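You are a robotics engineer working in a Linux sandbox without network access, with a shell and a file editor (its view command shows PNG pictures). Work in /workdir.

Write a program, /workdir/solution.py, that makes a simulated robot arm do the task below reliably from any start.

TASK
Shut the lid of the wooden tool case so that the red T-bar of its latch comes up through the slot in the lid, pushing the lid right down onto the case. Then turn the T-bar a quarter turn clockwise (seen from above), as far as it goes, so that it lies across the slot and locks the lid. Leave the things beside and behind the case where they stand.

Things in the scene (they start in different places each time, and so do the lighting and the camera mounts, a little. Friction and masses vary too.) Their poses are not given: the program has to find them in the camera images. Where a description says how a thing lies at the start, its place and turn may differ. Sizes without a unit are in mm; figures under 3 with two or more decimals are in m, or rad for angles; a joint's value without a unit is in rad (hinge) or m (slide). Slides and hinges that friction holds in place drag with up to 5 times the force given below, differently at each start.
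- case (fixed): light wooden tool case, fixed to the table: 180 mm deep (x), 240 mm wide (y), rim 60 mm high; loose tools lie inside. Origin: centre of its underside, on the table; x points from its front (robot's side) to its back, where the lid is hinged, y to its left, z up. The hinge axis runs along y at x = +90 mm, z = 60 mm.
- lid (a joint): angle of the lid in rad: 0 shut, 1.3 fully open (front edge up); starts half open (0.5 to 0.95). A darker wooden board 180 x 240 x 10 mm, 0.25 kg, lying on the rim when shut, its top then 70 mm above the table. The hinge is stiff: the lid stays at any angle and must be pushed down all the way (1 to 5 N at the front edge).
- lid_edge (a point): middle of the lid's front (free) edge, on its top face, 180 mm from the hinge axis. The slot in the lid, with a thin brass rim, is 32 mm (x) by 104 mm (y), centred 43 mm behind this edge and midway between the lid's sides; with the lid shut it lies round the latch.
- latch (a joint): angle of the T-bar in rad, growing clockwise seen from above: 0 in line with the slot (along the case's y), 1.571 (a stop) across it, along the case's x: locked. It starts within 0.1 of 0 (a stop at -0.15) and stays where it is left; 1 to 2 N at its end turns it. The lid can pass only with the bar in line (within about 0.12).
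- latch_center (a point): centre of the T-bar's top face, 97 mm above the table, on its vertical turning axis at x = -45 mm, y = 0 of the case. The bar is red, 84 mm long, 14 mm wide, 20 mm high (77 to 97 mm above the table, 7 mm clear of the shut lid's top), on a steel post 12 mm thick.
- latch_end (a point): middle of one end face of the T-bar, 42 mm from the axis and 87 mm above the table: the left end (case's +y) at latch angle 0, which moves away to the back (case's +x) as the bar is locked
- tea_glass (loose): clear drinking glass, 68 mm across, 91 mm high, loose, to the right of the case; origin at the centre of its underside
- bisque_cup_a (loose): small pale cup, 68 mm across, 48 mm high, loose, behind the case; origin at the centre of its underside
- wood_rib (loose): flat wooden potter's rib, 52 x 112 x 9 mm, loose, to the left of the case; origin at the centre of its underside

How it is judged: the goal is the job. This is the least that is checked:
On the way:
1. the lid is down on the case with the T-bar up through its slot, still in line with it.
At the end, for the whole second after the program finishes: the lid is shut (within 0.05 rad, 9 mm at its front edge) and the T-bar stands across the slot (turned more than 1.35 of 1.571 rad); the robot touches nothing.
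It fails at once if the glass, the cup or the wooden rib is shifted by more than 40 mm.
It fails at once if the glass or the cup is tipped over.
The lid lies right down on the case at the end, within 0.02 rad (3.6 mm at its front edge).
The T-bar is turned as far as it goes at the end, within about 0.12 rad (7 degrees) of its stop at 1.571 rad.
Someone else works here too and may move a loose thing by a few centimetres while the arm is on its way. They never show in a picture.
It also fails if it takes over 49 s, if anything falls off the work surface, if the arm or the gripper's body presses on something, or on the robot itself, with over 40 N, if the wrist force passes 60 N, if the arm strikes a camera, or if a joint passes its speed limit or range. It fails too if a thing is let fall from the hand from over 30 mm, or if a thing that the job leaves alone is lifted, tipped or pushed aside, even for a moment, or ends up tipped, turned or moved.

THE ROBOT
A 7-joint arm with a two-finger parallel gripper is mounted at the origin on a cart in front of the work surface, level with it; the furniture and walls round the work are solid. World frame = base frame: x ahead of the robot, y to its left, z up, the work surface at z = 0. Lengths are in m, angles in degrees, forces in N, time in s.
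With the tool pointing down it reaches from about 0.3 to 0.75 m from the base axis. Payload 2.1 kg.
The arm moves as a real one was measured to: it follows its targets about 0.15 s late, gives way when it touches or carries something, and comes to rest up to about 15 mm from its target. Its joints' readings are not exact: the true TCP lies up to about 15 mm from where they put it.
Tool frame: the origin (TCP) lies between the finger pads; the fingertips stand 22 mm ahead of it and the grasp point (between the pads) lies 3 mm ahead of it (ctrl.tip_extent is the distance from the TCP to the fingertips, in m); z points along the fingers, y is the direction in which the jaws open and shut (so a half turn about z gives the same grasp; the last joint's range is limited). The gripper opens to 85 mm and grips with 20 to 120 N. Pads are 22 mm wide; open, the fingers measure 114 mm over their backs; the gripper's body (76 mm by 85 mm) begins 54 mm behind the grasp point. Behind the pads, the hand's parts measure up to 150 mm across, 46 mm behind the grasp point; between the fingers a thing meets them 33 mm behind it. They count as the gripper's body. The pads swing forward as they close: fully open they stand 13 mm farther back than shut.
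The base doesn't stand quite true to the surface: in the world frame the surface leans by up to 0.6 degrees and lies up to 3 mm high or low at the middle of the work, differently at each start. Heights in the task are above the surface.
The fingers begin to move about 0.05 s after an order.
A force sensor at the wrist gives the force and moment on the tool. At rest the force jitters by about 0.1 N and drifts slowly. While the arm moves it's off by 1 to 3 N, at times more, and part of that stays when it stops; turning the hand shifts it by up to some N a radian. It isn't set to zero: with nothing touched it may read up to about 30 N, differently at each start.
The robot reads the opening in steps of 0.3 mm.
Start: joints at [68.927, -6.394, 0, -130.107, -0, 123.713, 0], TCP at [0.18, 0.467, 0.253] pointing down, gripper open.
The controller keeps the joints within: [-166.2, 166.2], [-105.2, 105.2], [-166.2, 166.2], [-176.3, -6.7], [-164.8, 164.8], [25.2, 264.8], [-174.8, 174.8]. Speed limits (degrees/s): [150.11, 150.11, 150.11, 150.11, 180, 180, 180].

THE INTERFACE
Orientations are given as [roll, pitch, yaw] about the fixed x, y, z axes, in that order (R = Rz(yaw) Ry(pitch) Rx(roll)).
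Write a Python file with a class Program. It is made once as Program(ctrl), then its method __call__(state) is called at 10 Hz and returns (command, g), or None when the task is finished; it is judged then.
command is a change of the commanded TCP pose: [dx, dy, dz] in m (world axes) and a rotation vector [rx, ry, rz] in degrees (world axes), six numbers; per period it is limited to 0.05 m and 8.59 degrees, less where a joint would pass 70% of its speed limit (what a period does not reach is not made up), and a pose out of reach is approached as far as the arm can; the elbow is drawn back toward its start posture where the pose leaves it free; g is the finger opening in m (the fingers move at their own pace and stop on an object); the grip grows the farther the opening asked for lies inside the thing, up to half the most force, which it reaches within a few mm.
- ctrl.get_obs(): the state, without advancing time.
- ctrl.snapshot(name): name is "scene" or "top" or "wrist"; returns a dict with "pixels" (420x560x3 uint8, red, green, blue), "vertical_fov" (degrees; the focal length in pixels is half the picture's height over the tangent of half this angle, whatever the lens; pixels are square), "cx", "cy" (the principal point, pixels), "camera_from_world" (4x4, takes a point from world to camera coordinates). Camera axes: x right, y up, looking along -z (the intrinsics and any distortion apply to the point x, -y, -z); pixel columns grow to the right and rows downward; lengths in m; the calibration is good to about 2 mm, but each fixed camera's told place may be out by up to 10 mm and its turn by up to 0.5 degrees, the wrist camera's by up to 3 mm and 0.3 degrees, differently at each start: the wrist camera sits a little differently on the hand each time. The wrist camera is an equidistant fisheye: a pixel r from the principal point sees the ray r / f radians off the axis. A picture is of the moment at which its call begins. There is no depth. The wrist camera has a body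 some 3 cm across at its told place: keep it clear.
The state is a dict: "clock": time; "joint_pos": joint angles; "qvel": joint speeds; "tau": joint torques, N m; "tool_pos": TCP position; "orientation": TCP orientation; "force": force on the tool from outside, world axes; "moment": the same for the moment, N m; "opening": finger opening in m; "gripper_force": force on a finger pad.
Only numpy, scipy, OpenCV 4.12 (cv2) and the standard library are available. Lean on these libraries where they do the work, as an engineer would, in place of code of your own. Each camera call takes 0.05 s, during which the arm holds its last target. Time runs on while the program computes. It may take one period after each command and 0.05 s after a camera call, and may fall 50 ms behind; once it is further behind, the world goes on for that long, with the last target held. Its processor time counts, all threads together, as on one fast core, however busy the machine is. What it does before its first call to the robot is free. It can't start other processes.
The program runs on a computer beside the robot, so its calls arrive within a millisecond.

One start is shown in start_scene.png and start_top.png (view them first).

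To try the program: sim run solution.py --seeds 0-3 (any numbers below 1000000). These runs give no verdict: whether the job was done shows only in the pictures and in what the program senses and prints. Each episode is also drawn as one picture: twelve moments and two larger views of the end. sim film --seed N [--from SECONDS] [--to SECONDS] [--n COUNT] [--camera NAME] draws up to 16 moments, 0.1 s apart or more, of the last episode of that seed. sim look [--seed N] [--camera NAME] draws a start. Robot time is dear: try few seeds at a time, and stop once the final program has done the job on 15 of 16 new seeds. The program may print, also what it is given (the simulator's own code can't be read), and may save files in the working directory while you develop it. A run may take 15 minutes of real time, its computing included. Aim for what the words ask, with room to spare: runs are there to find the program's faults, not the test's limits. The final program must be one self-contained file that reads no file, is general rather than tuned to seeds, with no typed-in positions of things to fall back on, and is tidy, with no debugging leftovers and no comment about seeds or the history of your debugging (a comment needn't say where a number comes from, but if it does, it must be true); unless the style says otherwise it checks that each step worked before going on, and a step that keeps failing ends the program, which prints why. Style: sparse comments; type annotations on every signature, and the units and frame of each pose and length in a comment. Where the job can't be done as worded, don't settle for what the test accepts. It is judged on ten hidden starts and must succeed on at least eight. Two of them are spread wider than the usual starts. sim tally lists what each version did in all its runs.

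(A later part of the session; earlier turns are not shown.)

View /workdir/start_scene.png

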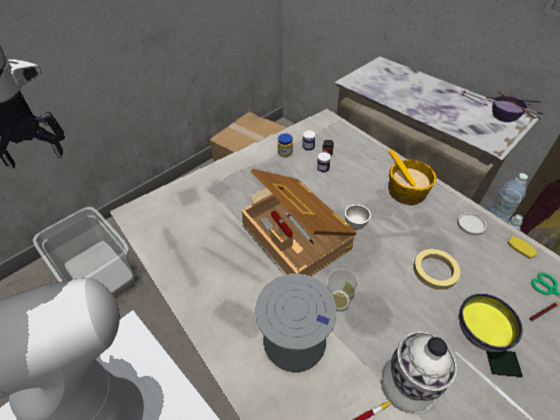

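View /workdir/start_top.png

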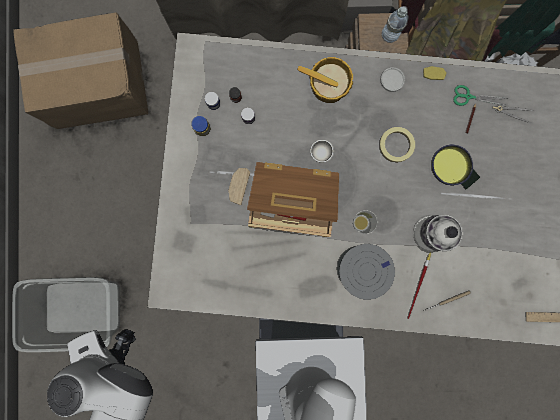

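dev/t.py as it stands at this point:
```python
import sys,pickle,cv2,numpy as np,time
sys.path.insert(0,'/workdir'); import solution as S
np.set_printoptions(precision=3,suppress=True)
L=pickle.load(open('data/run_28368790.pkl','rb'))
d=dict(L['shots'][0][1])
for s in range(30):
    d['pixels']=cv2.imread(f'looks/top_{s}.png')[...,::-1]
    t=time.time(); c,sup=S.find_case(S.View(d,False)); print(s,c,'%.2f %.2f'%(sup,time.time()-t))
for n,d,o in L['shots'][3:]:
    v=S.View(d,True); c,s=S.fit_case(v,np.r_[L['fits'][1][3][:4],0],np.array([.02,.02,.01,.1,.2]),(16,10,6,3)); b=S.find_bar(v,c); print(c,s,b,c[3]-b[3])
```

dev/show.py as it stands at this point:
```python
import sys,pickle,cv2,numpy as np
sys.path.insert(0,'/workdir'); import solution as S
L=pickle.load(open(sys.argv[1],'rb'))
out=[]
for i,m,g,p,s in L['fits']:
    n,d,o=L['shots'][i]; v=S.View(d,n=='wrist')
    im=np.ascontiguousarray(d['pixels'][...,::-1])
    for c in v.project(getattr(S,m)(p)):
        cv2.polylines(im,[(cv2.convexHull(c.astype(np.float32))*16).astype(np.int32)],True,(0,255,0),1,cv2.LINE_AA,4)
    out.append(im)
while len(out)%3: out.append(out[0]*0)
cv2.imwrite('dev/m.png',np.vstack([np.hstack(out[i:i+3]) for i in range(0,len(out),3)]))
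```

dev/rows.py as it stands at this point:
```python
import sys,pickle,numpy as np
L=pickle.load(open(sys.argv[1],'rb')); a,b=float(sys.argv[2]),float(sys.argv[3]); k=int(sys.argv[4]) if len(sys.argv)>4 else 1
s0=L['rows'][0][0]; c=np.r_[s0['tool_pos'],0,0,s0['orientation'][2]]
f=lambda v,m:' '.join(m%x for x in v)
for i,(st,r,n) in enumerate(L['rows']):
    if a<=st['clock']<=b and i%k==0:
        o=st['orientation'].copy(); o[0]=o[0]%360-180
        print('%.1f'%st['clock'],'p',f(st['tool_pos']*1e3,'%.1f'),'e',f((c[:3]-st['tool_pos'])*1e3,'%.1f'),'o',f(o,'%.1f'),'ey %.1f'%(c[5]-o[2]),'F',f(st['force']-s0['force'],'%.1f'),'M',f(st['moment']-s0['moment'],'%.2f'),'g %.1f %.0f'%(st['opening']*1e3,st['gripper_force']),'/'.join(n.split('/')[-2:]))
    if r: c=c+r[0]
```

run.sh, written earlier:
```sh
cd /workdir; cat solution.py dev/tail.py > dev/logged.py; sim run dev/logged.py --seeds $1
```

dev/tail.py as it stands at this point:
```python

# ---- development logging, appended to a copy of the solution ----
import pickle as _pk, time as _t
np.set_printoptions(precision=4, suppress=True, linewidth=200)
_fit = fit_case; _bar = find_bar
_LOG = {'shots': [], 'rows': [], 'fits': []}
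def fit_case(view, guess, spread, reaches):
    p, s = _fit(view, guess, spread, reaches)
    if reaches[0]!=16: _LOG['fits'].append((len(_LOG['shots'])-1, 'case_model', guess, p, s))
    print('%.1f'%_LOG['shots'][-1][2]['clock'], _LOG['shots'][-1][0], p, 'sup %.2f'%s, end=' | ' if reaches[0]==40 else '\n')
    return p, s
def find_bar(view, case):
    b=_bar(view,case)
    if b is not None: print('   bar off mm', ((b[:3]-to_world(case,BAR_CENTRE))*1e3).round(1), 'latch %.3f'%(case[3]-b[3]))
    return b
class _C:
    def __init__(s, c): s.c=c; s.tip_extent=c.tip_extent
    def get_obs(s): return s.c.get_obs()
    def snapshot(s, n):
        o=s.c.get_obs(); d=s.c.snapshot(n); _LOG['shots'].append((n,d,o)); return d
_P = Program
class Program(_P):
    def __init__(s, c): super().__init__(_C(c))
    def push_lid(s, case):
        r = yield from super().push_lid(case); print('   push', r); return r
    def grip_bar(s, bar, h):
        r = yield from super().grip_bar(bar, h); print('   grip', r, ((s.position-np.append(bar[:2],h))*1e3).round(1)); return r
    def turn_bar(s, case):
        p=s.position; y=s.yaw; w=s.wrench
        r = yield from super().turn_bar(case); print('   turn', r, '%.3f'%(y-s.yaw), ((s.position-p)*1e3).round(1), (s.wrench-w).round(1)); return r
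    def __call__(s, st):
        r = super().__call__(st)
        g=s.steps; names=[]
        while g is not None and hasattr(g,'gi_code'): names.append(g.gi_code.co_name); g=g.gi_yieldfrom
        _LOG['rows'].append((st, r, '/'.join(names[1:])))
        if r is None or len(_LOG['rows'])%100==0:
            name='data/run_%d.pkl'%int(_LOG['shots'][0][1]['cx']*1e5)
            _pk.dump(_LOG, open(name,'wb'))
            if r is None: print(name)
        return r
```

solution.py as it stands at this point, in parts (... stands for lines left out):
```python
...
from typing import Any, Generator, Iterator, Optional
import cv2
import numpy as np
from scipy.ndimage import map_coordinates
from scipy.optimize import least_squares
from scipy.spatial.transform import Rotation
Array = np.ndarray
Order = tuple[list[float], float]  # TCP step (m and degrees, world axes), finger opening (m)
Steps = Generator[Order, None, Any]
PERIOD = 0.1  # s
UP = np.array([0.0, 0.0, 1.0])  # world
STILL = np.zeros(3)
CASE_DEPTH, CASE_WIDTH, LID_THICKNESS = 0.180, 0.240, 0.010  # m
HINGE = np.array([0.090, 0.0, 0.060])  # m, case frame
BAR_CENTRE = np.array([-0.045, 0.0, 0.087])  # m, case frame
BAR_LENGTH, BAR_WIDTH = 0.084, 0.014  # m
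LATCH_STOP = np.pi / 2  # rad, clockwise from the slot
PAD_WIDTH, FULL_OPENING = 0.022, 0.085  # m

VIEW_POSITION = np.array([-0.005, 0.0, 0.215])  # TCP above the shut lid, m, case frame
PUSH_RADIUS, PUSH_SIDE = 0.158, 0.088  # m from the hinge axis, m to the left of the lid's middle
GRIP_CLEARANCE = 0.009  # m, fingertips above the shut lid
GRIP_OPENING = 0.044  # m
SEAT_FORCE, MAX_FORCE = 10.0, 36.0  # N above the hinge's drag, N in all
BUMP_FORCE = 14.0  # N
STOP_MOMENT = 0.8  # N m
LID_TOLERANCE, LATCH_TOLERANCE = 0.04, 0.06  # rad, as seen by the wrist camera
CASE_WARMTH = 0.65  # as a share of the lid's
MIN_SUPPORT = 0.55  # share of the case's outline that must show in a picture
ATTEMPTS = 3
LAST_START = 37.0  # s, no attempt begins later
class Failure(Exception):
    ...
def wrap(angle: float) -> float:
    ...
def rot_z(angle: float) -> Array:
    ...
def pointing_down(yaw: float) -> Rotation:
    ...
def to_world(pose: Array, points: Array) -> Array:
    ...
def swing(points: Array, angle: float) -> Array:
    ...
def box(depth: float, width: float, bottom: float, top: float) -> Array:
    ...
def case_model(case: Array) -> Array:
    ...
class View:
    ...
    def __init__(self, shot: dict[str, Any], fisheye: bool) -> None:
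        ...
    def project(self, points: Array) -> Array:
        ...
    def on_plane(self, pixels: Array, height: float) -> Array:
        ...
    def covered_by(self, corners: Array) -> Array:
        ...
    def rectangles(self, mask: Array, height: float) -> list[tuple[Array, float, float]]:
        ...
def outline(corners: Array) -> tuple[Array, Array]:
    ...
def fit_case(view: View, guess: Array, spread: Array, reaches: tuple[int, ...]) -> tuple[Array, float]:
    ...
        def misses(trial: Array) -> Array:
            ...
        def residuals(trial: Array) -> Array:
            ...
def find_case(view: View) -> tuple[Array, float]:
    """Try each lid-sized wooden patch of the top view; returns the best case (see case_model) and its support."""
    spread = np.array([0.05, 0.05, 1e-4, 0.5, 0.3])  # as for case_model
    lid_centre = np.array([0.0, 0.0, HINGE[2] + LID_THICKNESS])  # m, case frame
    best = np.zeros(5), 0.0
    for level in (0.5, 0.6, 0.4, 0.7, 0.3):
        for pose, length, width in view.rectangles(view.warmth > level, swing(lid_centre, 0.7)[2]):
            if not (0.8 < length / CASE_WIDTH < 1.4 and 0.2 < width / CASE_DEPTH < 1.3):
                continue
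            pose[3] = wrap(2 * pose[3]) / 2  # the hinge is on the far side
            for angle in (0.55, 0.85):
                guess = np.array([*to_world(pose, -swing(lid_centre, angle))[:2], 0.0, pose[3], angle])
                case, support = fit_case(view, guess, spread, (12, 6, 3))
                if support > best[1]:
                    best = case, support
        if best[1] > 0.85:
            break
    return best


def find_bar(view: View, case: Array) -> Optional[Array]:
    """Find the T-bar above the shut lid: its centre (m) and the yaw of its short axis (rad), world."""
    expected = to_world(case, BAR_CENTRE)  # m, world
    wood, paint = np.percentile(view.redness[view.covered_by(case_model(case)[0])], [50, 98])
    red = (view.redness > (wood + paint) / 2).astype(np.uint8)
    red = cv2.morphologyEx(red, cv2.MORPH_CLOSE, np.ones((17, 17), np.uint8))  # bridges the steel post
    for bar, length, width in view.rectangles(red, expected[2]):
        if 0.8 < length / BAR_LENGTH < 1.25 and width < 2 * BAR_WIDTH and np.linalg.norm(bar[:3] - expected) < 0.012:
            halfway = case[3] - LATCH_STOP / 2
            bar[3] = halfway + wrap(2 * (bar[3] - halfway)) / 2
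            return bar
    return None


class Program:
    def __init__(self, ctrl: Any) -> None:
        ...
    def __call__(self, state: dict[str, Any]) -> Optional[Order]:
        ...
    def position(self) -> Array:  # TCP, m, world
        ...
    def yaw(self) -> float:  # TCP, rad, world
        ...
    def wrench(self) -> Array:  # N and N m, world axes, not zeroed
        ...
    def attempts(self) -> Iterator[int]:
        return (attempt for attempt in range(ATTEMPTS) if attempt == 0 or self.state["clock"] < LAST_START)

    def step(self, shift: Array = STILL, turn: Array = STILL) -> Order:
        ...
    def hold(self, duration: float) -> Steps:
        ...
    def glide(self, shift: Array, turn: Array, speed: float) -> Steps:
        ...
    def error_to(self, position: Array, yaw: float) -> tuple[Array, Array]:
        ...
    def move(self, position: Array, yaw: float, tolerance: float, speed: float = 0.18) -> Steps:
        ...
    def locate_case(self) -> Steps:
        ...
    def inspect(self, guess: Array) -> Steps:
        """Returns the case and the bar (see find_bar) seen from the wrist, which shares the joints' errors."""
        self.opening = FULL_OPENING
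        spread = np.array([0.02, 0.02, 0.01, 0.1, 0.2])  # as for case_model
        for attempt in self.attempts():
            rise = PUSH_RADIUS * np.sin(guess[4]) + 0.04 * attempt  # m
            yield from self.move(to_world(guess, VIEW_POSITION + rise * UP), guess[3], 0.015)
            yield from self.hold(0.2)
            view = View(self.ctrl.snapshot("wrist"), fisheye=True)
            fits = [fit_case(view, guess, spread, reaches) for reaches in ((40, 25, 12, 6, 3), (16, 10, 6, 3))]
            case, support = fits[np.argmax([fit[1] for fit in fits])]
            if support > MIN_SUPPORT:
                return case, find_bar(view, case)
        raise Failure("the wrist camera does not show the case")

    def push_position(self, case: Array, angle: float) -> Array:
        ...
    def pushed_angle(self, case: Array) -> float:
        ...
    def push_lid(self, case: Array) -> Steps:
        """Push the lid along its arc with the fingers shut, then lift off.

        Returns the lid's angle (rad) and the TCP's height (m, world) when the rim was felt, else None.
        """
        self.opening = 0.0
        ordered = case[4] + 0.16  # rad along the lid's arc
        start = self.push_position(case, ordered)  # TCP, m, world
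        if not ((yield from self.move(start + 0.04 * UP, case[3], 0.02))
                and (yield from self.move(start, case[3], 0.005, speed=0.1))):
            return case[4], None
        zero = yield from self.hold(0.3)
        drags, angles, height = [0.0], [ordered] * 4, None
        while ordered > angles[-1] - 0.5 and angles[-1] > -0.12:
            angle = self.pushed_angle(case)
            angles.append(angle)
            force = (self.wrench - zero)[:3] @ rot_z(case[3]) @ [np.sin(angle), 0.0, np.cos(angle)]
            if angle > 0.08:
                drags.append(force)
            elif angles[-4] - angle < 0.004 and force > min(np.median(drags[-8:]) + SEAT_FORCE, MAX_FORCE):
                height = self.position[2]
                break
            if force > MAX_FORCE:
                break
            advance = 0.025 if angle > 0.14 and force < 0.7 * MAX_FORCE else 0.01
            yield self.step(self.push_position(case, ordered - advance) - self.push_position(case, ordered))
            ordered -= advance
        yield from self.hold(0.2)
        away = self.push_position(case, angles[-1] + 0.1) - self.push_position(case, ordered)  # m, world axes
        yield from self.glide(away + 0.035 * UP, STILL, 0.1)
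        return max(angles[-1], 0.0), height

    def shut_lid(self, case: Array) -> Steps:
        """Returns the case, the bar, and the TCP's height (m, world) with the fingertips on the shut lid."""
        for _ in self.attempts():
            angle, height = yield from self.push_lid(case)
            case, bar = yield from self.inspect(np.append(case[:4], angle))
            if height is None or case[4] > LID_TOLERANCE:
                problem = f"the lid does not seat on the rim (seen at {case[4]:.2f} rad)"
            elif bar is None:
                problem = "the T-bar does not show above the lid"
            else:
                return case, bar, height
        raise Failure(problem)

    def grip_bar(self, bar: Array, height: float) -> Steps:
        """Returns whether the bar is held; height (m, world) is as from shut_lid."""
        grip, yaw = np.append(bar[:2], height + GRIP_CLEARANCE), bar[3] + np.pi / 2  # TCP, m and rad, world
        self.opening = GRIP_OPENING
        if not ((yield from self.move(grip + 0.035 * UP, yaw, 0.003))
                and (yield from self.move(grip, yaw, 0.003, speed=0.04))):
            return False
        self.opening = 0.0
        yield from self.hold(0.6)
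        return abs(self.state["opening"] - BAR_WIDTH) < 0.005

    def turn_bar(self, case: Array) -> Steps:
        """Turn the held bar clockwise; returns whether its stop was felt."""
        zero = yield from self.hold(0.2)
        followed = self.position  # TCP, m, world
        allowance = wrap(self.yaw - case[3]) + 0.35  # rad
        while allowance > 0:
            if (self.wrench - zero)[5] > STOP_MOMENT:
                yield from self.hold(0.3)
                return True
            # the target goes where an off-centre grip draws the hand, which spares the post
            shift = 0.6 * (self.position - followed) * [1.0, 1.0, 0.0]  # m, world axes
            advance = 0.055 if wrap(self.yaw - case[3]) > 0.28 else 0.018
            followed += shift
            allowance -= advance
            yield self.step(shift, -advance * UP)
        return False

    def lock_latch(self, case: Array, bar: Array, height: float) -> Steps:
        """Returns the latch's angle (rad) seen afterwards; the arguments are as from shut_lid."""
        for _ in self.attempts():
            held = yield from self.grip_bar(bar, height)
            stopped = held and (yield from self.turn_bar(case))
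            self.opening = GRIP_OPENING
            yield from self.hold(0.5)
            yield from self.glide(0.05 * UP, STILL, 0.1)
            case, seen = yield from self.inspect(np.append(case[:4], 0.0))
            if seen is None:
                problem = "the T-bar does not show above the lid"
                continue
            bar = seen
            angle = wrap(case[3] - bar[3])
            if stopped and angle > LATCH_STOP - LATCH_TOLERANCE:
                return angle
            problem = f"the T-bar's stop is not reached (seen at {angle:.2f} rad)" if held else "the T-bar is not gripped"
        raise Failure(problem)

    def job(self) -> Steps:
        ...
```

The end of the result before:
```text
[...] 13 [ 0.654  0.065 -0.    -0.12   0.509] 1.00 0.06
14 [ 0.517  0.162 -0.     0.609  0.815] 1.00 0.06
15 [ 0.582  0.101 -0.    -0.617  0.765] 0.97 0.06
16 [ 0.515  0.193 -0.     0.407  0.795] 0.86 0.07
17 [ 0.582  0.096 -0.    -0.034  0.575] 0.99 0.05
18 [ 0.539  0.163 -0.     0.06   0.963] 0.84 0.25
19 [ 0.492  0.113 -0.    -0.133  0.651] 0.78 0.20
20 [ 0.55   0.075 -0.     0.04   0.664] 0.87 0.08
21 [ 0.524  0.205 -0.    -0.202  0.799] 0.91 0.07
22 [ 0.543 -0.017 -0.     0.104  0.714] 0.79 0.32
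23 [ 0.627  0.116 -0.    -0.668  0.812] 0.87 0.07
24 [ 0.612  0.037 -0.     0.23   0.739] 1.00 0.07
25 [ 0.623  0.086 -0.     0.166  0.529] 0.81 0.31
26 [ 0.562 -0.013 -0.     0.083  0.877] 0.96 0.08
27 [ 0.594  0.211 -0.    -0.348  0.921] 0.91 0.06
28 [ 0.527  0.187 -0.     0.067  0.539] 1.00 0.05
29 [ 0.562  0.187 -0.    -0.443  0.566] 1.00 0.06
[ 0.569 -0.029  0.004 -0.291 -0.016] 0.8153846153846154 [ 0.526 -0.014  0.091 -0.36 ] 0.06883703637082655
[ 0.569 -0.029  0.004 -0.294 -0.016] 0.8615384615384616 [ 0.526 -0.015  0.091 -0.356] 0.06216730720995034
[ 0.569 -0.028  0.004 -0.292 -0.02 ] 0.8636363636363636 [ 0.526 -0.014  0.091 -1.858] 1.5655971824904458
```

```bash
cd /workdir; python3 - <<'E'
s=open('solution.py').read()
def rep(a,b):
    global s
    assert s.count(a)==1,a
    s=s.replace(a,b)
rep("                if support > best[1]:","                if support > best[1] and 0.3 < case[4] < 1.35:")
rep('''            case, support = fits[np.argmax([fit[1] for fit in fits])]
            if support > MIN_SUPPORT:
''','''            supports = [support * (abs(case[4] - guess[4]) < 0.3) for case, support in fits]
            if max(supports) > MIN_SUPPORT:
                case = fits[np.argmax(supports)][0]
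''')
open('solution.py','w').write(s)
E
python3 dev/t.py | sed -n 11p; bash dev/run.sh 1-4
```

```text
10 [ 0.573  0.179 -0.     0.013  0.734] 0.80 0.23
seed 1: ran (25.0 s)
  peaks (forces smoothed over 0.04 s; joint_speed as a share of its limit): {'wrist_N': 17.08, 'joint_speed': 0.38}
  printed:
    0.0 top [ 0.477   0.2133 -0.      0.6305  0.6504] sup 0.99
    0.0 top [ 0.477   0.2133 -0.      0.6303  0.6505] sup 0.99
    2.8 wrist [ 0.4966  0.1883 -0.0001  0.6374  0.647 ] sup 0.82 | 2.8 wrist [0.4767 0.2145 0.0011 0.6386 0.6492] sup 0.44
       push (0.023376640474817467, np.float64(0.09550756380457467))
    11.4 wrist [ 0.4947  0.1909  0.      0.6412 -0.0025] sup 0.77 | 11.4 wrist [ 0.4946  0.1908  0.0001  0.6417 -0.0036] sup 0.74
       bar off mm [-0.2  1.4  0. ] latch -0.026
       grip True [-0.5 -1.4  7.9]
       turn True 1.639 [-10.6   2.4   0.1] [-5.1 -3.8  2.7 -0.   1.   1.3]
    23.6 wrist [ 0.4948  0.1911  0.0002  0.6396 -0.0015] sup 0.70 | 23.6 wrist [ 0.4948  0.1911  0.0001  0.6399 -0.0006] sup 0.70
       bar off mm [0.2 2.  0. ] latch 1.574
    Done: the lid is down and the T-bar is at its stop (seen at 1.57 rad)
    data/run_28368790.pkl
seed 2: ran (26.4 s)
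  peaks (forces smoothed over 0.04 s; joint_speed as a share of its limit): {'wrist_N': 18.46, 'joint_speed': 0.37}
  printed:
    0.0 top [ 0.6042  0.058  -0.     -0.3154  0.7706] sup 1.00
    0.0 top [ 0.6043  0.058  -0.     -0.3162  0.7703] sup 1.00
    3.9 wrist [ 0.6043  0.0401 -0.0003 -0.3119  0.7557] sup 0.98 | 3.9 wrist [ 0.6043  0.0401 -0.0003 -0.3121  0.7557] sup 0.98
       push (0.022694600086923034, np.float64(0.09530824099563111))
    13.4 wrist [ 0.6033  0.0432  0.0005 -0.3054 -0.0134] sup 0.83 | 13.4 wrist [ 0.6033  0.0432  0.0005 -0.3055 -0.013 ] sup 0.83
       bar off mm [-0.4  0.9  0. ] latch 0.033
       grip True [-3.4  2.3  7.5]
       turn True 1.570 [-1.4  3.9  0.3] [ 3.  -0.9 -5.4  0.7 -1.8  1.1]
    25.1 wrist [ 0.6034  0.0436  0.0012 -0.3069 -0.0204] sup 0.85 | 25.1 wrist [ 0.6034  0.0436  0.0012 -0.307  -0.0207] sup 0.85
       bar off mm [0.2 0.3 0. ] latch 1.570
    Done: the lid is down and the T-bar is at its stop (seen at 1.57 rad)
    data/run_28368790.pkl
seed 3: ran (24.7 s)
  peaks (forces smoothed over 0.04 s; joint_speed as a share of its limit): {'wrist_N': 18.34, 'joint_speed': 0.37}
  printed:
    0.0 top [ 0.4787  0.0951 -0.     -0.0334  0.5318] sup 1.00
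    0.0 top [ 0.4787  0.095  -0.     -0.0337  0.5331] sup 1.00
    3.2 wrist [ 0.4857  0.0912 -0.001  -0.0305  0.5191] sup 0.97 | 3.2 wrist [ 0.4857  0.0912 -0.001  -0.0306  0.5189] sup 0.97
       push (0.0024543325212483674, np.float64(0.09134177745915555))
    11.8 wrist [ 0.4845  0.0932 -0.0003 -0.0253 -0.0238] sup 0.82 | 11.8 wrist [ 0.4845  0.0932 -0.0003 -0.025  -0.0237] sup 0.82
       bar off mm [-1.2  1.   0. ] latch -0.014
       grip True [-0.7 -0.4  7.5]
       turn True 1.626 [-5.4  6.5  0. ] [ 3.  -1.1 -4.1  0.6 -1.1  1.2]
    23.4 wrist [ 0.4845  0.0932 -0.0002 -0.0263 -0.0226] sup 0.85 | 23.4 wrist [ 0.4845  0.0932 -0.0003 -0.0265 -0.0226] sup 0.85
       bar off mm [-0.4  1.1  0. ] latch 1.572
    Done: the lid is down and the T-bar is at its stop (seen at 1.57 rad)
    data/run_28368790.pkl
seed 4: ran (25.7 s)
  peaks (forces smoothed over 0.04 s; joint_speed as a share of its limit): {'wrist_N': 14.58, 'joint_speed': 0.36}
  printed:
    0.0 top [ 0.5509  0.2119 -0.     -0.1298  0.7943] sup 0.99
    0.0 top [ 0.5508  0.2119 -0.     -0.1301  0.7946] sup 0.99
    3.1 wrist [ 0.5697  0.1955  0.0001 -0.1142  0.7603] sup 0.98 | 3.1 wrist [ 0.5697  0.1955  0.0001 -0.1145  0.7603] sup 0.98
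       bar off mm [-0.6  1.   0. ] latch -0.012
       push (0.03807359632663093, np.float64(0.09817202217598937))
    12.6 wrist [ 0.5668  0.1982  0.0015 -0.1111 -0.0152] sup 0.83 | 12.6 wrist [ 0.5668  0.1982  0.0014 -0.111  -0.0142] sup 0.83
       bar off mm [-0.4  1.7  0. ] latch -0.017
       grip True [-1.4  0.7  8. ]
       turn True 1.624 [-3.5  4.9  0.3] [ 3.3  2.9 -5.3  0.9 -1.3  1.1]
    24.4 wrist [ 0.5667  0.1985  0.0021 -0.1109 -0.0179] sup 0.85 | 24.4 wrist [ 0.5668  0.1985  0.0021 -0.1111 -0.0175] sup 0.85
       bar off mm [0.4 1.5 0. ] latch 1.576
    Done: the lid is down and the T-bar is at its stop (seen at 1.58 rad)
    data/run_28368790.pkl
seed 1 drawn, picture: /workdir/pics/film_6_1.png
seed 2 drawn, picture: /workdir/pics/film_6_2.png
seed 3 drawn, picture: /workdir/pics/film_6_3.png
seed 4 drawn, picture: /workdir/pics/film_6_4.png
4 run
```

View /workdir/pics/film_6_1.png

```bash
cd /workdir; sed -i "s/int(_LOG\['shots'\]\[0\]\[1\]\['cx'\]\*1e5)/int(_LOG['shots'][0][1]['pixels'].sum())/" dev/tail.py; python3 dev/show.py data/run_28368790.pkl; python3 dev/rows.py data/run_28368790.pkl 4 24 3
```

View /workdir/dev/m.png

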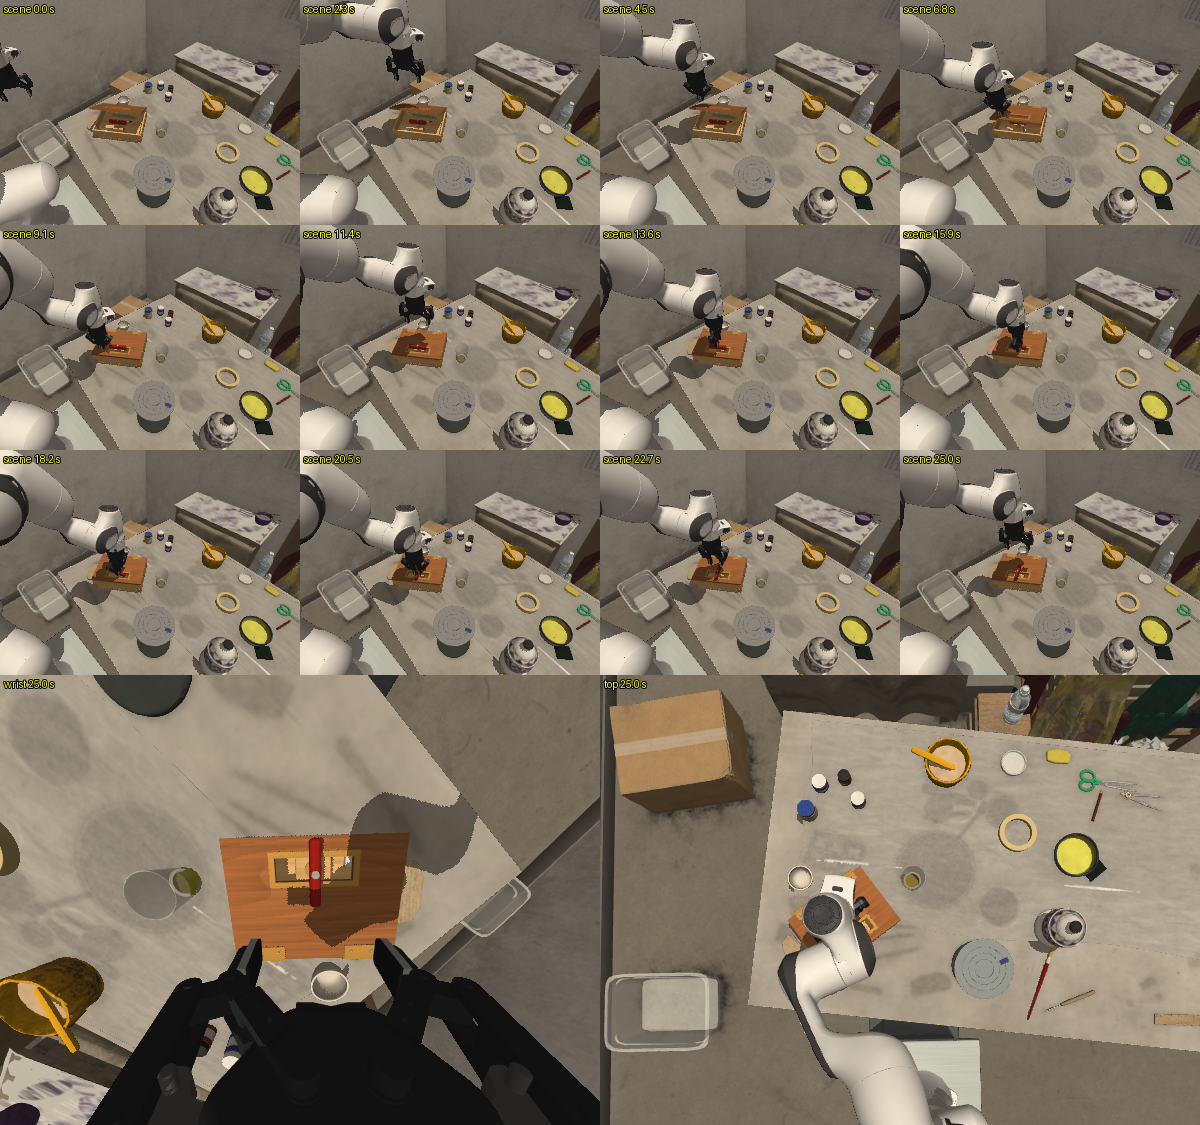

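```text
4.0 p 584.3 277.8 250.7 e 6.0 4.5 4.8 o -1.2 1.1 -6.4 ey -1.7 F 0.3 1.3 -1.7 M 0.16 -0.13 0.01 g 0.0 0 push_lid/move
4.3 p 593.5 280.2 252.9 e -3.1 2.4 -2.9 o -0.7 0.6 -6.6 ey -1.4 F 0.4 1.1 0.1 M 0.06 -0.10 0.02 g 0.0 0 push_lid/move
4.6 p 589.8 280.1 233.5 e 1.1 3.7 -15.5 o -0.8 1.4 -6.6 ey -1.5 F 0.1 1.4 -0.3 M 0.06 -0.08 0.02 g 0.0 0 push_lid/move
4.9 p 591.6 281.1 214.3 e -0.6 2.6 3.7 o -0.6 1.2 -6.6 ey -1.5 F 0.6 1.4 0.0 M 0.07 -0.09 0.01 g 0.0 0 push_lid/hold
5.2 p 591.6 281.8 215.0 e -0.6 2.0 3.0 o -0.3 1.2 -6.6 ey -1.4 F 0.2 1.4 -0.1 M 0.06 -0.09 0.02 g 0.0 0 push_lid/push_lid
5.5 p 589.2 284.1 213.2 e -7.8 0.8 -2.1 o -0.2 1.5 -6.7 ey -1.4 F 0.6 1.2 0.3 M 0.04 -0.09 0.02 g 0.0 0 push_lid/push_lid
5.8 p 580.7 286.9 203.6 e -8.3 -0.9 -0.2 o -0.1 1.8 -6.7 ey -1.3 F 0.6 1.3 0.5 M 0.04 -0.10 0.03 g 0.0 0 push_lid/push_lid
6.1 p 574.0 287.7 198.7 e -10.1 -0.8 -3.6 o 0.3 1.5 -6.8 ey -1.3 F 2.5 1.2 2.0 M -0.05 -0.64 0.02 g 0.0 1 push_lid/push_lid
6.4 p 565.7 288.9 190.2 e -9.5 -1.1 -4.1 o 0.4 1.6 -6.8 ey -1.2 F 2.0 0.4 2.4 M -0.13 -0.44 0.03 g 0.0 1 push_lid/push_lid
6.7 p 557.8 290.0 180.9 e -8.7 -1.4 -4.3 o 0.5 1.6 -6.9 ey -1.2 F 2.0 0.6 2.1 M -0.09 -0.44 0.03 g 0.0 1 push_lid/push_lid
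7.0 p 550.7 291.1 171.0 e -8.0 -1.7 -4.3 o 0.6 1.7 -6.9 ey -1.1 F 2.0 0.9 2.4 M -0.04 -0.40 0.03 g 0.0 1 push_lid/push_lid
7.3 p 544.4 292.0 160.8 e -7.4 -2.0 -4.5 o 0.7 1.7 -6.9 ey -1.1 F 2.6 1.2 2.5 M 0.04 -0.46 0.01 g -0.0 1 push_lid/push_lid
7.6 p 539.3 292.7 151.2 e -7.1 -2.2 -5.7 o 0.8 1.5 -6.9 ey -1.1 F 2.8 2.1 2.1 M 0.15 -0.71 0.00 g -0.0 1 push_lid/push_lid
7.9 p 534.2 292.9 142.0 e -5.9 -1.9 -7.8 o 1.0 1.4 -7.0 ey -1.1 F 3.3 2.6 1.7 M 0.22 -0.74 -0.01 g -0.0 1 push_lid/push_lid
8.2 p 529.0 292.7 132.4 e -3.9 -1.4 -9.6 o 1.1 1.3 -7.0 ey -1.1 F 2.7 1.8 1.7 M 0.28 -0.68 -0.01 g -0.0 1 push_lid/push_lid
8.5 p 525.8 293.2 120.7 e -3.0 -1.6 -9.5 o 1.1 1.3 -7.0 ey -1.1 F 1.4 2.5 1.9 M 0.33 -0.58 -0.01 g -0.0 1 push_lid/push_lid
8.8 p 523.8 293.6 109.2 e -2.2 -1.9 -7.5 o 1.1 1.3 -7.0 ey -1.1 F 2.5 2.7 2.2 M 0.40 -0.54 -0.01 g -0.0 1 push_lid/push_lid
9.1 p 523.1 293.9 103.3 e -1.9 -2.1 -6.3 o 1.0 1.4 -7.0 ey -1.1 F 1.9 2.4 2.7 M 0.37 -0.46 0.01 g -0.0 1 push_lid/push_lid
9.4 p 522.6 293.9 99.3 e -1.7 -2.1 -7.0 o 1.0 1.3 -7.0 ey -1.1 F 1.5 2.8 2.5 M 0.39 -0.47 0.02 g -0.0 1 push_lid/push_lid
9.7 p 522.6 294.0 98.4 e -1.7 -2.1 -10.8 o 1.0 1.3 -7.0 ey -1.1 F 0.2 1.5 8.7 M 0.13 -0.02 0.03 g -0.0 4 push_lid/push_lid
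10.0 p 522.5 293.9 98.2 e -1.6 -2.1 -15.4 o 1.1 1.3 -7.0 ey -1.0 F -0.6 0.9 13.3 M 0.02 0.24 0.03 g -0.0 6 push_lid/hold
10.3 p 522.5 293.9 98.1 e -1.5 -2.1 -12.7 o 1.1 1.3 -7.0 ey -1.0 F -1.0 0.8 14.7 M -0.03 0.35 0.03 g -0.0 7 push_lid/glide
10.6 p 522.9 294.1 99.2 e -0.4 -2.5 18.6 o 1.1 1.2 -7.0 ey -1.0 F 0.2 1.1 -0.7 M 0.02 -0.07 0.03 g -0.0 0 push_lid/glide
10.9 p 529.5 297.4 131.5 e -5.6 -5.9 18.6 o 2.1 -0.0 -7.0 ey -1.0 F -0.5 1.3 0.2 M 0.02 -0.07 0.03 g 0.0 0 push_lid/glide
11.2 p 527.5 295.7 152.6 e -3.5 -4.2 0.2 o 2.1 0.1 -7.0 ey -1.1 F 0.0 1.2 -0.3 M -0.00 -0.02 0.02 g 0.0 0 glide/hold
11.5 p 527.8 294.1 152.4 e 1.7 -17.1 10.5 o 1.9 0.1 -7.0 ey -0.9 F 0.5 2.1 -0.3 M 0.07 -0.02 0.03 g 20.7 0 inspect/move
11.8 p 546.4 255.8 173.5 e 3.6 -33.1 26.8 o 1.0 -0.3 -8.7 ey 1.0 F 1.2 1.8 -0.7 M 0.09 -0.04 0.02 g 65.4 0 inspect/move
12.1 p 564.4 201.2 215.0 e -2.8 -9.1 6.6 o 0.1 -0.4 -8.9 ey 1.3 F 0.5 -0.1 1.2 M -0.05 -0.08 0.02 g 85.1 0 inspect/move
12.4 p 564.9 194.7 220.0 e -3.4 -2.6 1.5 o -0.1 -0.2 -8.7 ey 1.0 F 0.3 1.4 0.3 M 0.06 -0.04 0.01 g 85.1 0 inspect/hold
12.8 p 564.8 194.9 220.0 e -3.5 -2.7 1.1 o -0.2 -0.3 -8.6 ey 1.5 F 0.1 1.5 0.2 M 0.06 -0.04 0.03 g 79.3 0 grip_bar/move
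13.1 p 563.9 196.1 219.4 e -6.0 -3.1 -4.6 o -0.4 -0.2 -5.8 ey 6.2 F 0.2 1.5 0.9 M 0.07 -0.05 0.02 g 44.1 0 grip_bar/move
13.3 p 554.9 196.4 209.6 e -4.1 -1.7 -7.5 o -0.8 1.0 4.8 ey 10.9 F -1.4 1.9 0.9 M 0.06 -0.06 0.01 g 44.1 0 grip_bar/move
13.7 p 544.4 197.5 194.7 e -2.8 -0.7 -9.2 o -0.6 1.9 21.9 ey 13.6 F -0.5 1.0 -0.2 M 0.07 -0.05 -0.00 g 44.1 0 grip_bar/move
13.9 p 534.7 199.9 176.6 e -2.7 -0.8 -8.2 o -0.1 1.8 42.2 ey 13.9 F -0.1 0.4 -0.3 M 0.04 -0.01 -0.01 g 44.1 0 grip_bar/move
14.2 p 525.4 201.8 160.6 e -1.3 -0.9 -6.5 o 0.3 1.5 61.6 ey 11.6 F 0.4 -0.3 -0.3 M 0.00 -0.01 -0.00 g 44.1 0 grip_bar/move
14.6 p 518.4 203.0 149.4 e 0.9 -0.9 -4.0 o 0.4 1.1 76.3 ey 7.2 F 0.2 0.1 0.5 M -0.02 -0.01 -0.02 g 44.1 0 grip_bar/move
14.8 p 515.6 203.4 144.8 e 2.8 -1.1 -1.1 o 0.4 1.0 83.4 ey 2.2 F 0.3 -0.5 0.1 M -0.03 -0.00 -0.00 g 44.1 0 grip_bar/move
15.2 p 515.7 203.5 144.7 e 4.2 -0.8 -1.6 o 0.4 1.0 84.4 ey 1.3 F 0.3 -0.4 -0.1 M -0.05 0.02 -0.00 g 44.1 0 grip_bar/move
15.4 p 517.8 204.3 143.7 e 6.1 -0.8 -2.5 o -0.0 0.7 84.8 ey 1.0 F 0.1 0.1 0.6 M -0.03 0.02 -0.00 g 44.1 0 grip_bar/move
15.8 p 520.4 203.0 141.4 e 5.2 0.9 -1.7 o -0.3 0.6 84.9 ey 0.7 F -0.0 -0.0 0.2 M -0.05 0.02 -0.00 g 44.1 0 grip_bar/move
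16.1 p 521.3 202.7 136.6 e 5.0 1.8 -10.3 o -0.3 0.5 85.0 ey 0.6 F -0.5 -0.4 0.1 M -0.05 0.03 -0.00 g 44.1 0 grip_bar/move
16.4 p 523.0 202.6 118.1 e 4.3 2.4 -8.0 o -0.2 0.4 84.9 ey 0.5 F -0.1 -0.1 -0.3 M -0.05 0.02 -0.00 g 44.1 0 grip_bar/move
16.6 p 524.1 203.0 106.0 e 3.4 2.3 0.0 o -0.1 0.2 84.9 ey 0.5 F 0.6 -0.2 -0.3 M -0.05 0.01 0.00 g 44.1 0 grip_bar/move
16.9 p 524.5 203.0 105.7 e 2.3 2.7 0.6 o -0.1 0.1 84.9 ey 0.5 F 0.2 -0.2 0.2 M -0.06 0.02 -0.01 g 44.1 0 grip_bar/move
17.2 p 523.8 204.8 105.7 e 1.7 1.8 1.4 o -0.1 0.0 84.9 ey 0.4 F 0.5 -0.5 0.0 M -0.05 0.01 0.00 g 38.0 0 grip_bar/hold
17.6 p 520.3 205.6 106.1 e 5.2 1.0 1.0 o 0.3 0.0 84.9 ey 0.4 F -4.5 -1.2 2.8 M -0.38 1.11 0.08 g 12.5 63 grip_bar/hold
17.9 p 520.3 205.6 106.1 e 5.2 1.0 1.0 o 0.3 0.1 84.9 ey 0.4 F -4.9 -0.8 4.1 M -0.27 1.22 0.07 g 12.5 63 turn_bar/hold
18.1 p 520.3 205.5 106.1 e 5.2 1.0 1.0 o 0.4 -0.0 84.6 ey -5.6 F -5.2 -0.6 4.9 M -0.20 1.31 0.24 g 12.5 63 turn_bar/turn_bar
18.4 p 519.9 205.7 106.2 e 5.4 0.9 0.9 o 0.3 0.1 77.5 ey -7.9 F -8.2 -1.5 5.9 M -0.39 1.83 0.27 g 12.5 63 turn_bar/turn_bar
18.8 p 519.3 206.0 106.2 e 5.5 0.8 0.9 o 0.2 0.3 68.1 ey -8.1 F -7.9 -1.4 5.7 M -0.27 1.83 0.25 g 12.5 63 turn_bar/turn_bar
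19.1 p 518.7 206.4 106.3 e 5.5 0.8 0.8 o -0.0 0.4 58.7 ey -8.1 F -8.0 -1.3 5.1 M -0.17 1.79 0.24 g 12.5 63 turn_bar/turn_bar
19.4 p 518.2 206.9 106.3 e 5.4 0.7 0.8 o -0.2 0.5 49.2 ey -8.0 F -8.2 -0.8 5.8 M -0.10 1.78 0.23 g 12.5 63 turn_bar/turn_bar
19.6 p 517.8 207.4 106.3 e 5.4 0.7 0.8 o -0.5 0.5 39.7 ey -8.0 F -8.3 -1.1 5.1 M -0.03 1.78 0.22 g 12.5 63 turn_bar/turn_bar
19.9 p 517.4 208.0 106.4 e 5.4 0.6 0.7 o -0.7 0.5 30.2 ey -8.0 F -8.3 -0.9 4.3 M 0.05 1.72 0.21 g 12.5 63 turn_bar/turn_bar
20.2 p 517.1 208.7 106.4 e 5.3 0.6 0.7 o -0.9 0.3 20.8 ey -8.0 F -6.4 0.2 2.1 M 0.29 1.16 0.20 g 12.5 63 turn_bar/turn_bar
20.6 p 516.9 209.3 106.5 e 5.3 0.6 0.6 o -1.1 0.2 11.3 ey -8.0 F -3.5 0.9 -1.7 M 0.64 0.32 0.20 g 12.5 62 turn_bar/turn_bar
20.9 p 516.7 209.9 106.5 e 5.2 0.7 0.6 o -1.2 -0.1 2.8 ey -4.7 F -2.8 1.2 -1.8 M 0.66 0.02 0.20 g 12.5 62 turn_bar/turn_bar
21.1 p 516.7 210.1 106.4 e 5.2 0.8 0.7 o -1.2 -0.2 -1.0 ey -4.0 F -2.8 2.2 -1.7 M 0.78 -0.01 0.20 g 12.5 62 turn_bar/turn_bar
21.4 p 516.7 210.3 106.4 e 5.2 0.9 0.7 o -1.2 -0.2 -4.2 ey -3.9 F -2.1 2.6 -2.2 M 0.84 -0.07 0.20 g 12.5 62 turn_bar/turn_bar
21.8 p 516.7 210.5 106.4 e 5.2 0.9 0.7 o -1.1 -0.3 -7.0 ey -4.1 F -2.3 2.7 -2.1 M 0.83 -0.10 0.63 g 12.5 63 turn_bar/turn_bar
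22.1 p 516.7 210.5 106.4 e 5.2 0.9 0.7 o -1.1 -0.3 -8.2 ey -4.0 F -1.6 2.1 -1.5 M 0.67 -0.12 1.16 g 12.5 65 turn_bar/hold
22.4 p 517.9 210.2 106.8 e 4.1 1.2 0.3 o -1.1 -0.4 -10.1 ey -2.1 F 0.7 1.4 -0.3 M 0.08 -0.05 0.03 g 33.6 0 lock_latch/hold
22.6 p 518.6 210.1 107.3 e 3.3 1.3 -0.2 o -1.0 -0.5 -10.9 ey -1.2 F 0.1 1.4 -0.1 M 0.08 -0.05 0.02 g 44.1 0 lock_latch/glide
22.9 p 523.6 212.7 112.6 e -1.6 -1.3 27.3 o -0.5 -1.0 -11.1 ey -1.1 F 0.6 1.2 -1.9 M 0.07 -0.02 0.03 g 44.1 0 lock_latch/glide
23.2 p 528.4 216.1 152.6 e -6.5 -4.7 4.4 o 0.4 -1.7 -11.2 ey -1.0 F 0.1 1.8 1.3 M 0.05 -0.00 0.03 g 44.1 0 glide/hold
23.6 p 525.6 214.8 157.2 e 1.5 -5.8 8.4 o 0.2 -1.3 -11.2 ey -0.3 F 0.1 1.7 -0.6 M 0.06 0.01 0.03 g 49.8 0 inspect/move
23.9 p 549.8 204.2 190.5 e 7.5 -9.1 24.9 o 0.0 -1.5 -10.2 ey 2.8 F 1.7 1.4 0.7 M 0.09 -0.06 0.02 g 85.1 0 inspect/move
```

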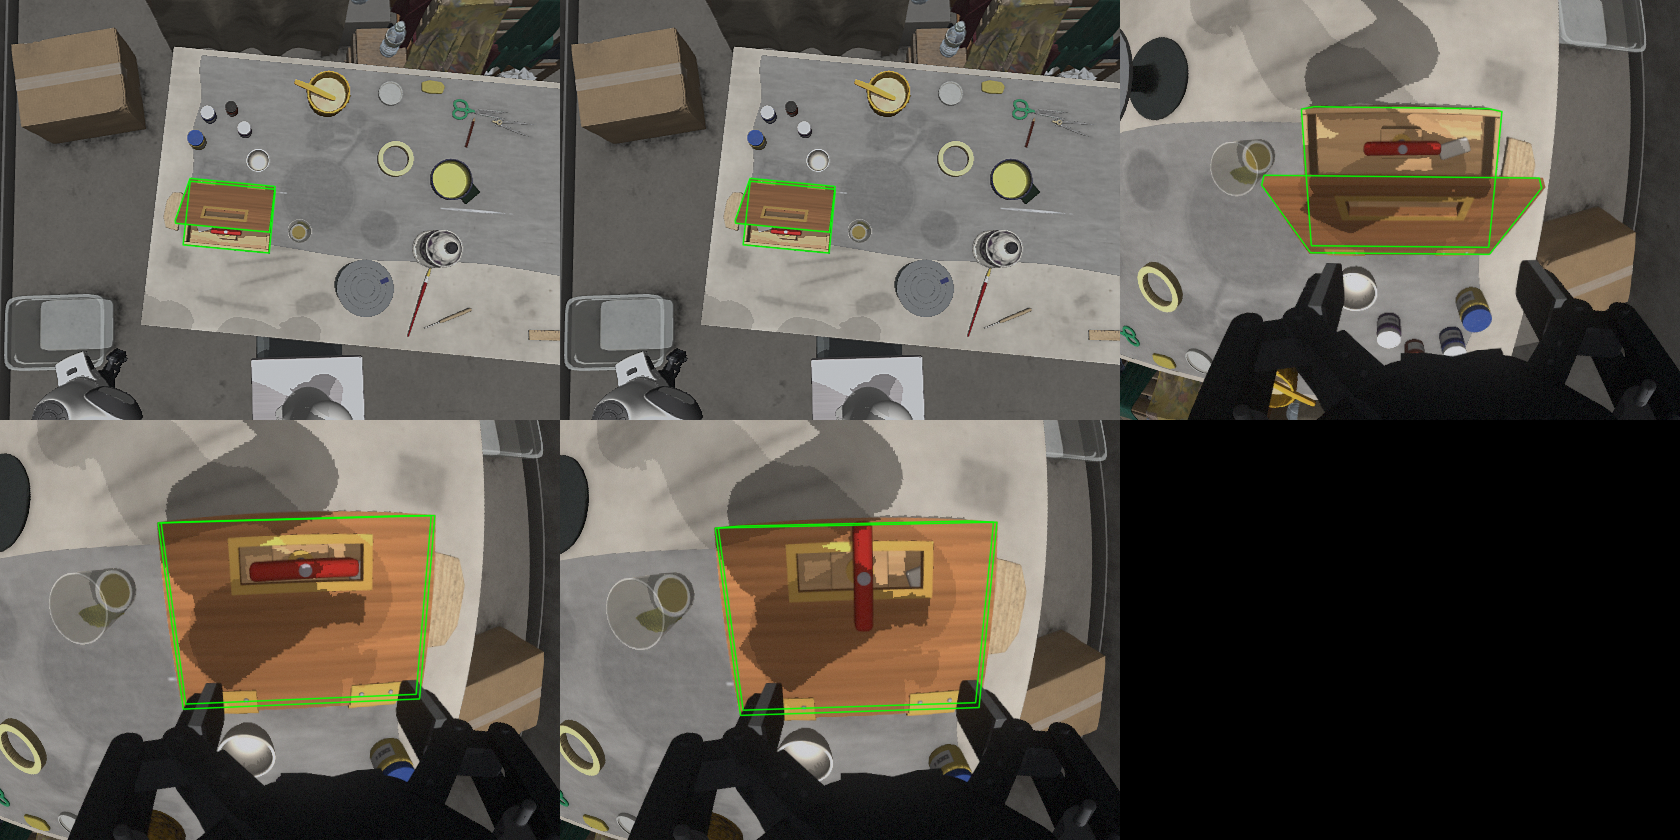

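```bash
cd /workdir; python3 - <<'E'
s=open('solution.py').read()
def rep(a,b):
    global s
    assert s.count(a)==1,a
    s=s.replace(a,b)
def cut(a,b,new=''):
    global s
    i=s.index(a); j=s.index(b,i)
    s=s[:i]+new+s[j:]
rep("[-0.005, 0.0, 0.215]","[0.020, 0.0, 0.220]")
rep("GRIP_OPENING = 0.044","GRIP_OPENING = 0.048")
rep("def find_bar(",'''def refine_case(view: View, guess: Array) -> tuple[Array, float]:
    """Fit the case (see case_model) from starts round a guess; returns the best fit and its support."""
    spread = np.array([0.02, 0.02, 0.01, 0.1, 0.2])  # as for case_model
    best = guess, 0.0
    for dx, dy in ((0.0, 0.0), (0.025, 0.0), (0.0, -0.025), (-0.025, 0.0), (0.0, 0.025)):  # m, world
        case, support = fit_case(view, guess + [dx, dy, 0.0, 0.0, 0.0], spread, (32, 20, 12, 6, 3))
        if support > best[1] and abs(case[4] - guess[4]) < 0.3:
            best = case, support
        if best[1] > 0.85:
            break
    return best


def find_bar(''')
cut("        spread = np.array([0.02, 0.02, 0.01, 0.1, 0.2])  # as for case_model\n        for attempt","        for attempt")
cut("            fits = [fit_case","                return case, find_bar","            case, support = refine_case(view, guess)\n            if support > MIN_SUPPORT:\n")
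rep("if angle > 0.08:","if angle > 0.12:")
rep("angle > 0.14 and","angle > 0.16 and")
rep('''    def grip_bar(self, bar: Array, height: float) -> Steps:
        """Returns whether the bar is held; height (m, world) is as from shut_lid."""''','''    def grip_bar(self, bar: Array, height: float) -> Steps:
        """Returns whether the bar is held; the arguments are as from shut_lid."""''')
rep('''        self.opening = 0.0
        yield from self.hold(0.6)
''','''        self.opening = 0.0
        before = self.position  # TCP, m, world
        yield from self.hold(0.6)
        yield self.step((self.position - before) * LEVEL)
''')
rep("(self.position - followed) * [1.0, 1.0, 0.0]","(self.position - followed) * LEVEL")
rep("STILL = ","LEVEL = np.array([1.0, 1.0, 0.0])  # keeps the horizontal part of a world vector\nSTILL = ")
cut("            self.opening = GRIP_OPENING\n            yield from self.hold(0.5)","        raise Failure(problem)\n\n    def job",'''            if held:
                bar = np.append(bar[:3], self.yaw - np.pi / 2)
            self.opening = GRIP_OPENING
            yield from self.hold(0.5)
            yield from self.glide(0.05 * UP, STILL, 0.07)
            case, seen = yield from self.inspect(np.append(case[:4], 0.0))
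            if seen is None or case[4] > LID_TOLERANCE:
                problem = "the T-bar does not show above a shut lid"
                continue
            bar = seen
            angle = wrap(case[3] - bar[3])
            if stopped and angle > LATCH_STOP - LATCH_TOLERANCE:
                return angle
            problem = f"the T-bar is not {'felt and seen at its stop' if held else 'gripped'} ({angle:.2f} rad)"
''')
open('solution.py','w').write(s)
t=open('dev/tail.py').read()
i=t.index("_fit = "); j=t.index("def find_bar")
t=t[:i]+'''_bar = find_bar
_LOG = {'shots': [], 'rows': [], 'fits': []}
def _w(f):
    def g(*a):
        p,s=f(*a); _LOG['fits'].append((len(_LOG['shots'])-1, 'case_model', None, p, s))
        print('%.1f'%_LOG['shots'][-1][2]['clock'], _LOG['shots'][-1][0], p, 'sup %.2f'%s); return p,s
    return g
find_case=_w(find_case); refine_case=_w(refine_case)
'''+t[j:]
open('dev/tail.py','w').write(t)
E
for s in 13 18 22 23; do bash dev/run.sh $s; done
```

```text
seed 13: ran (26.6 s)
  peaks (forces smoothed over 0.04 s; joint_speed as a share of its limit): {'wrist_N': 18.06, 'joint_speed': 0.36}
  printed:
    0.0 top [ 0.63    0.0624 -0.     -0.1392  0.5356] sup 1.00
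    4.0 wrist [ 0.6251  0.0431  0.0013 -0.1364  0.533 ] sup 0.94
       push (0.01439761607444584, np.float64(0.09550903624868422))
    12.9 wrist [ 0.6251  0.045   0.0005 -0.1313  0.001 ] sup 0.88
       bar off mm [-0.   1.9  0. ] latch 0.066
       grip True [-1.   0.4  8.4]
       turn True 1.553 [-1.9  3.7  0.4] [-1.4 -0.5 -1.  -0.1  0.4  1.2]
    25.2 wrist [ 0.6253  0.0451  0.0008 -0.1308 -0.0003] sup 0.89
       bar off mm [0.3 1.6 0. ] latch 1.574
    Done: the lid is down and the T-bar is at its stop (seen at 1.57 rad)
    data/run_78571531.pkl
seed 13 drawn, picture: /workdir/pics/film_7_13.png
1 run
seed 18: ran (27.2 s)
  peaks (forces smoothed over 0.04 s; joint_speed as a share of its limit): {'wrist_N': 19.14, 'joint_speed': 0.38}
  printed:
    0.0 top [ 0.5302  0.1715 -0.      0.0544  0.9298] sup 1.00
    3.2 wrist [0.5378 0.149  0.0039 0.0505 0.92  ] sup 0.98
       bar off mm [-0.9  0.5  0. ] latch 0.003
       push (0.004170171774250206, np.float64(0.09654263360159235))
    13.7 wrist [ 0.5357  0.1526  0.0053  0.0562 -0.0208] sup 0.89
       bar off mm [-0.8  1.6  0. ] latch 0.013
       grip True [-2.6 -0.7  8.6]
       turn True 1.593 [-5.   5.5  0.1] [ 0.9 -0.3 -2.6  0.4 -0.5  1.1]
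    25.9 wrist [ 0.5359  0.1526  0.0054  0.0567 -0.0198] sup 0.91
       bar off mm [-0.9  1.   0. ] latch 1.574
    Done: the lid is down and the T-bar is at its stop (seen at 1.57 rad)
    data/run_73778358.pkl
seed 18 drawn, picture: /workdir/pics/film_8_18.png
1 run
seed 22: ran (26.6 s)
  peaks (forces smoothed over 0.04 s; joint_speed as a share of its limit): {'wrist_N': 16.07, 'joint_speed': 0.37}
  printed:
    0.0 top [ 0.5455 -0.0342 -0.      0.1105  0.7132] sup 0.95
    4.2 wrist [ 0.5519 -0.0474 -0.0034  0.1221  0.7151] sup 0.91
       push (0.03254177917569148, np.float64(0.09368606955276113))
    13.2 wrist [ 0.5523 -0.0448 -0.0029  0.1277  0.0036] sup 0.89
       bar off mm [-0.4  2.1  0. ] latch 0.085
       grip True [-0.6 -0.3  8.8]
       turn True 1.542 [-4.4  4.7  0.1] [-8.5  0.2  7.2  0.   2.4  1.2]
    25.2 wrist [ 0.5524 -0.0448 -0.0029  0.1268  0.0051] sup 0.86
       bar off mm [-0.1  1.9  0. ] latch 1.573
    Done: the lid is down and the T-bar is at its stop (seen at 1.57 rad)
    data/run_79037717.pkl
seed 22 drawn, picture: /workdir/pics/film_9_22.png
1 run
seed 23: ran (27.3 s)
  peaks (forces smoothed over 0.04 s; joint_speed as a share of its limit): {'wrist_N': 16.34, 'joint_speed': 0.35}
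  printed:
    0.0 top [ 0.6065  0.0765 -0.     -0.6478  0.7828] sup 1.00
    4.0 wrist [ 0.6123  0.0651  0.0065 -0.6418  0.763 ] sup 0.97
       push (0.0, np.float64(0.09815154500493367))
    14.0 wrist [ 0.6109  0.0682  0.008  -0.6371 -0.0334] sup 0.88
       bar off mm [-0.5  1.8  0. ] latch 0.056
       grip True [-2.7  2.8  9. ]
       turn True 1.538 [-0.3  5.1  0.4] [ 0.2 -2.6 -4.7 -0.1 -1.1  1.2]
    25.9 wrist [ 0.6111  0.0683  0.008  -0.6375 -0.0327] sup 0.88
       bar off mm [-0.3  1.2  0. ] latch 1.567
    Done: the lid is down and the T-bar is at its stop (seen at 1.57 rad)
    data/run_68647950.pkl
seed 23 drawn, picture: /workdir/pics/film_10_23.png
1 run
```

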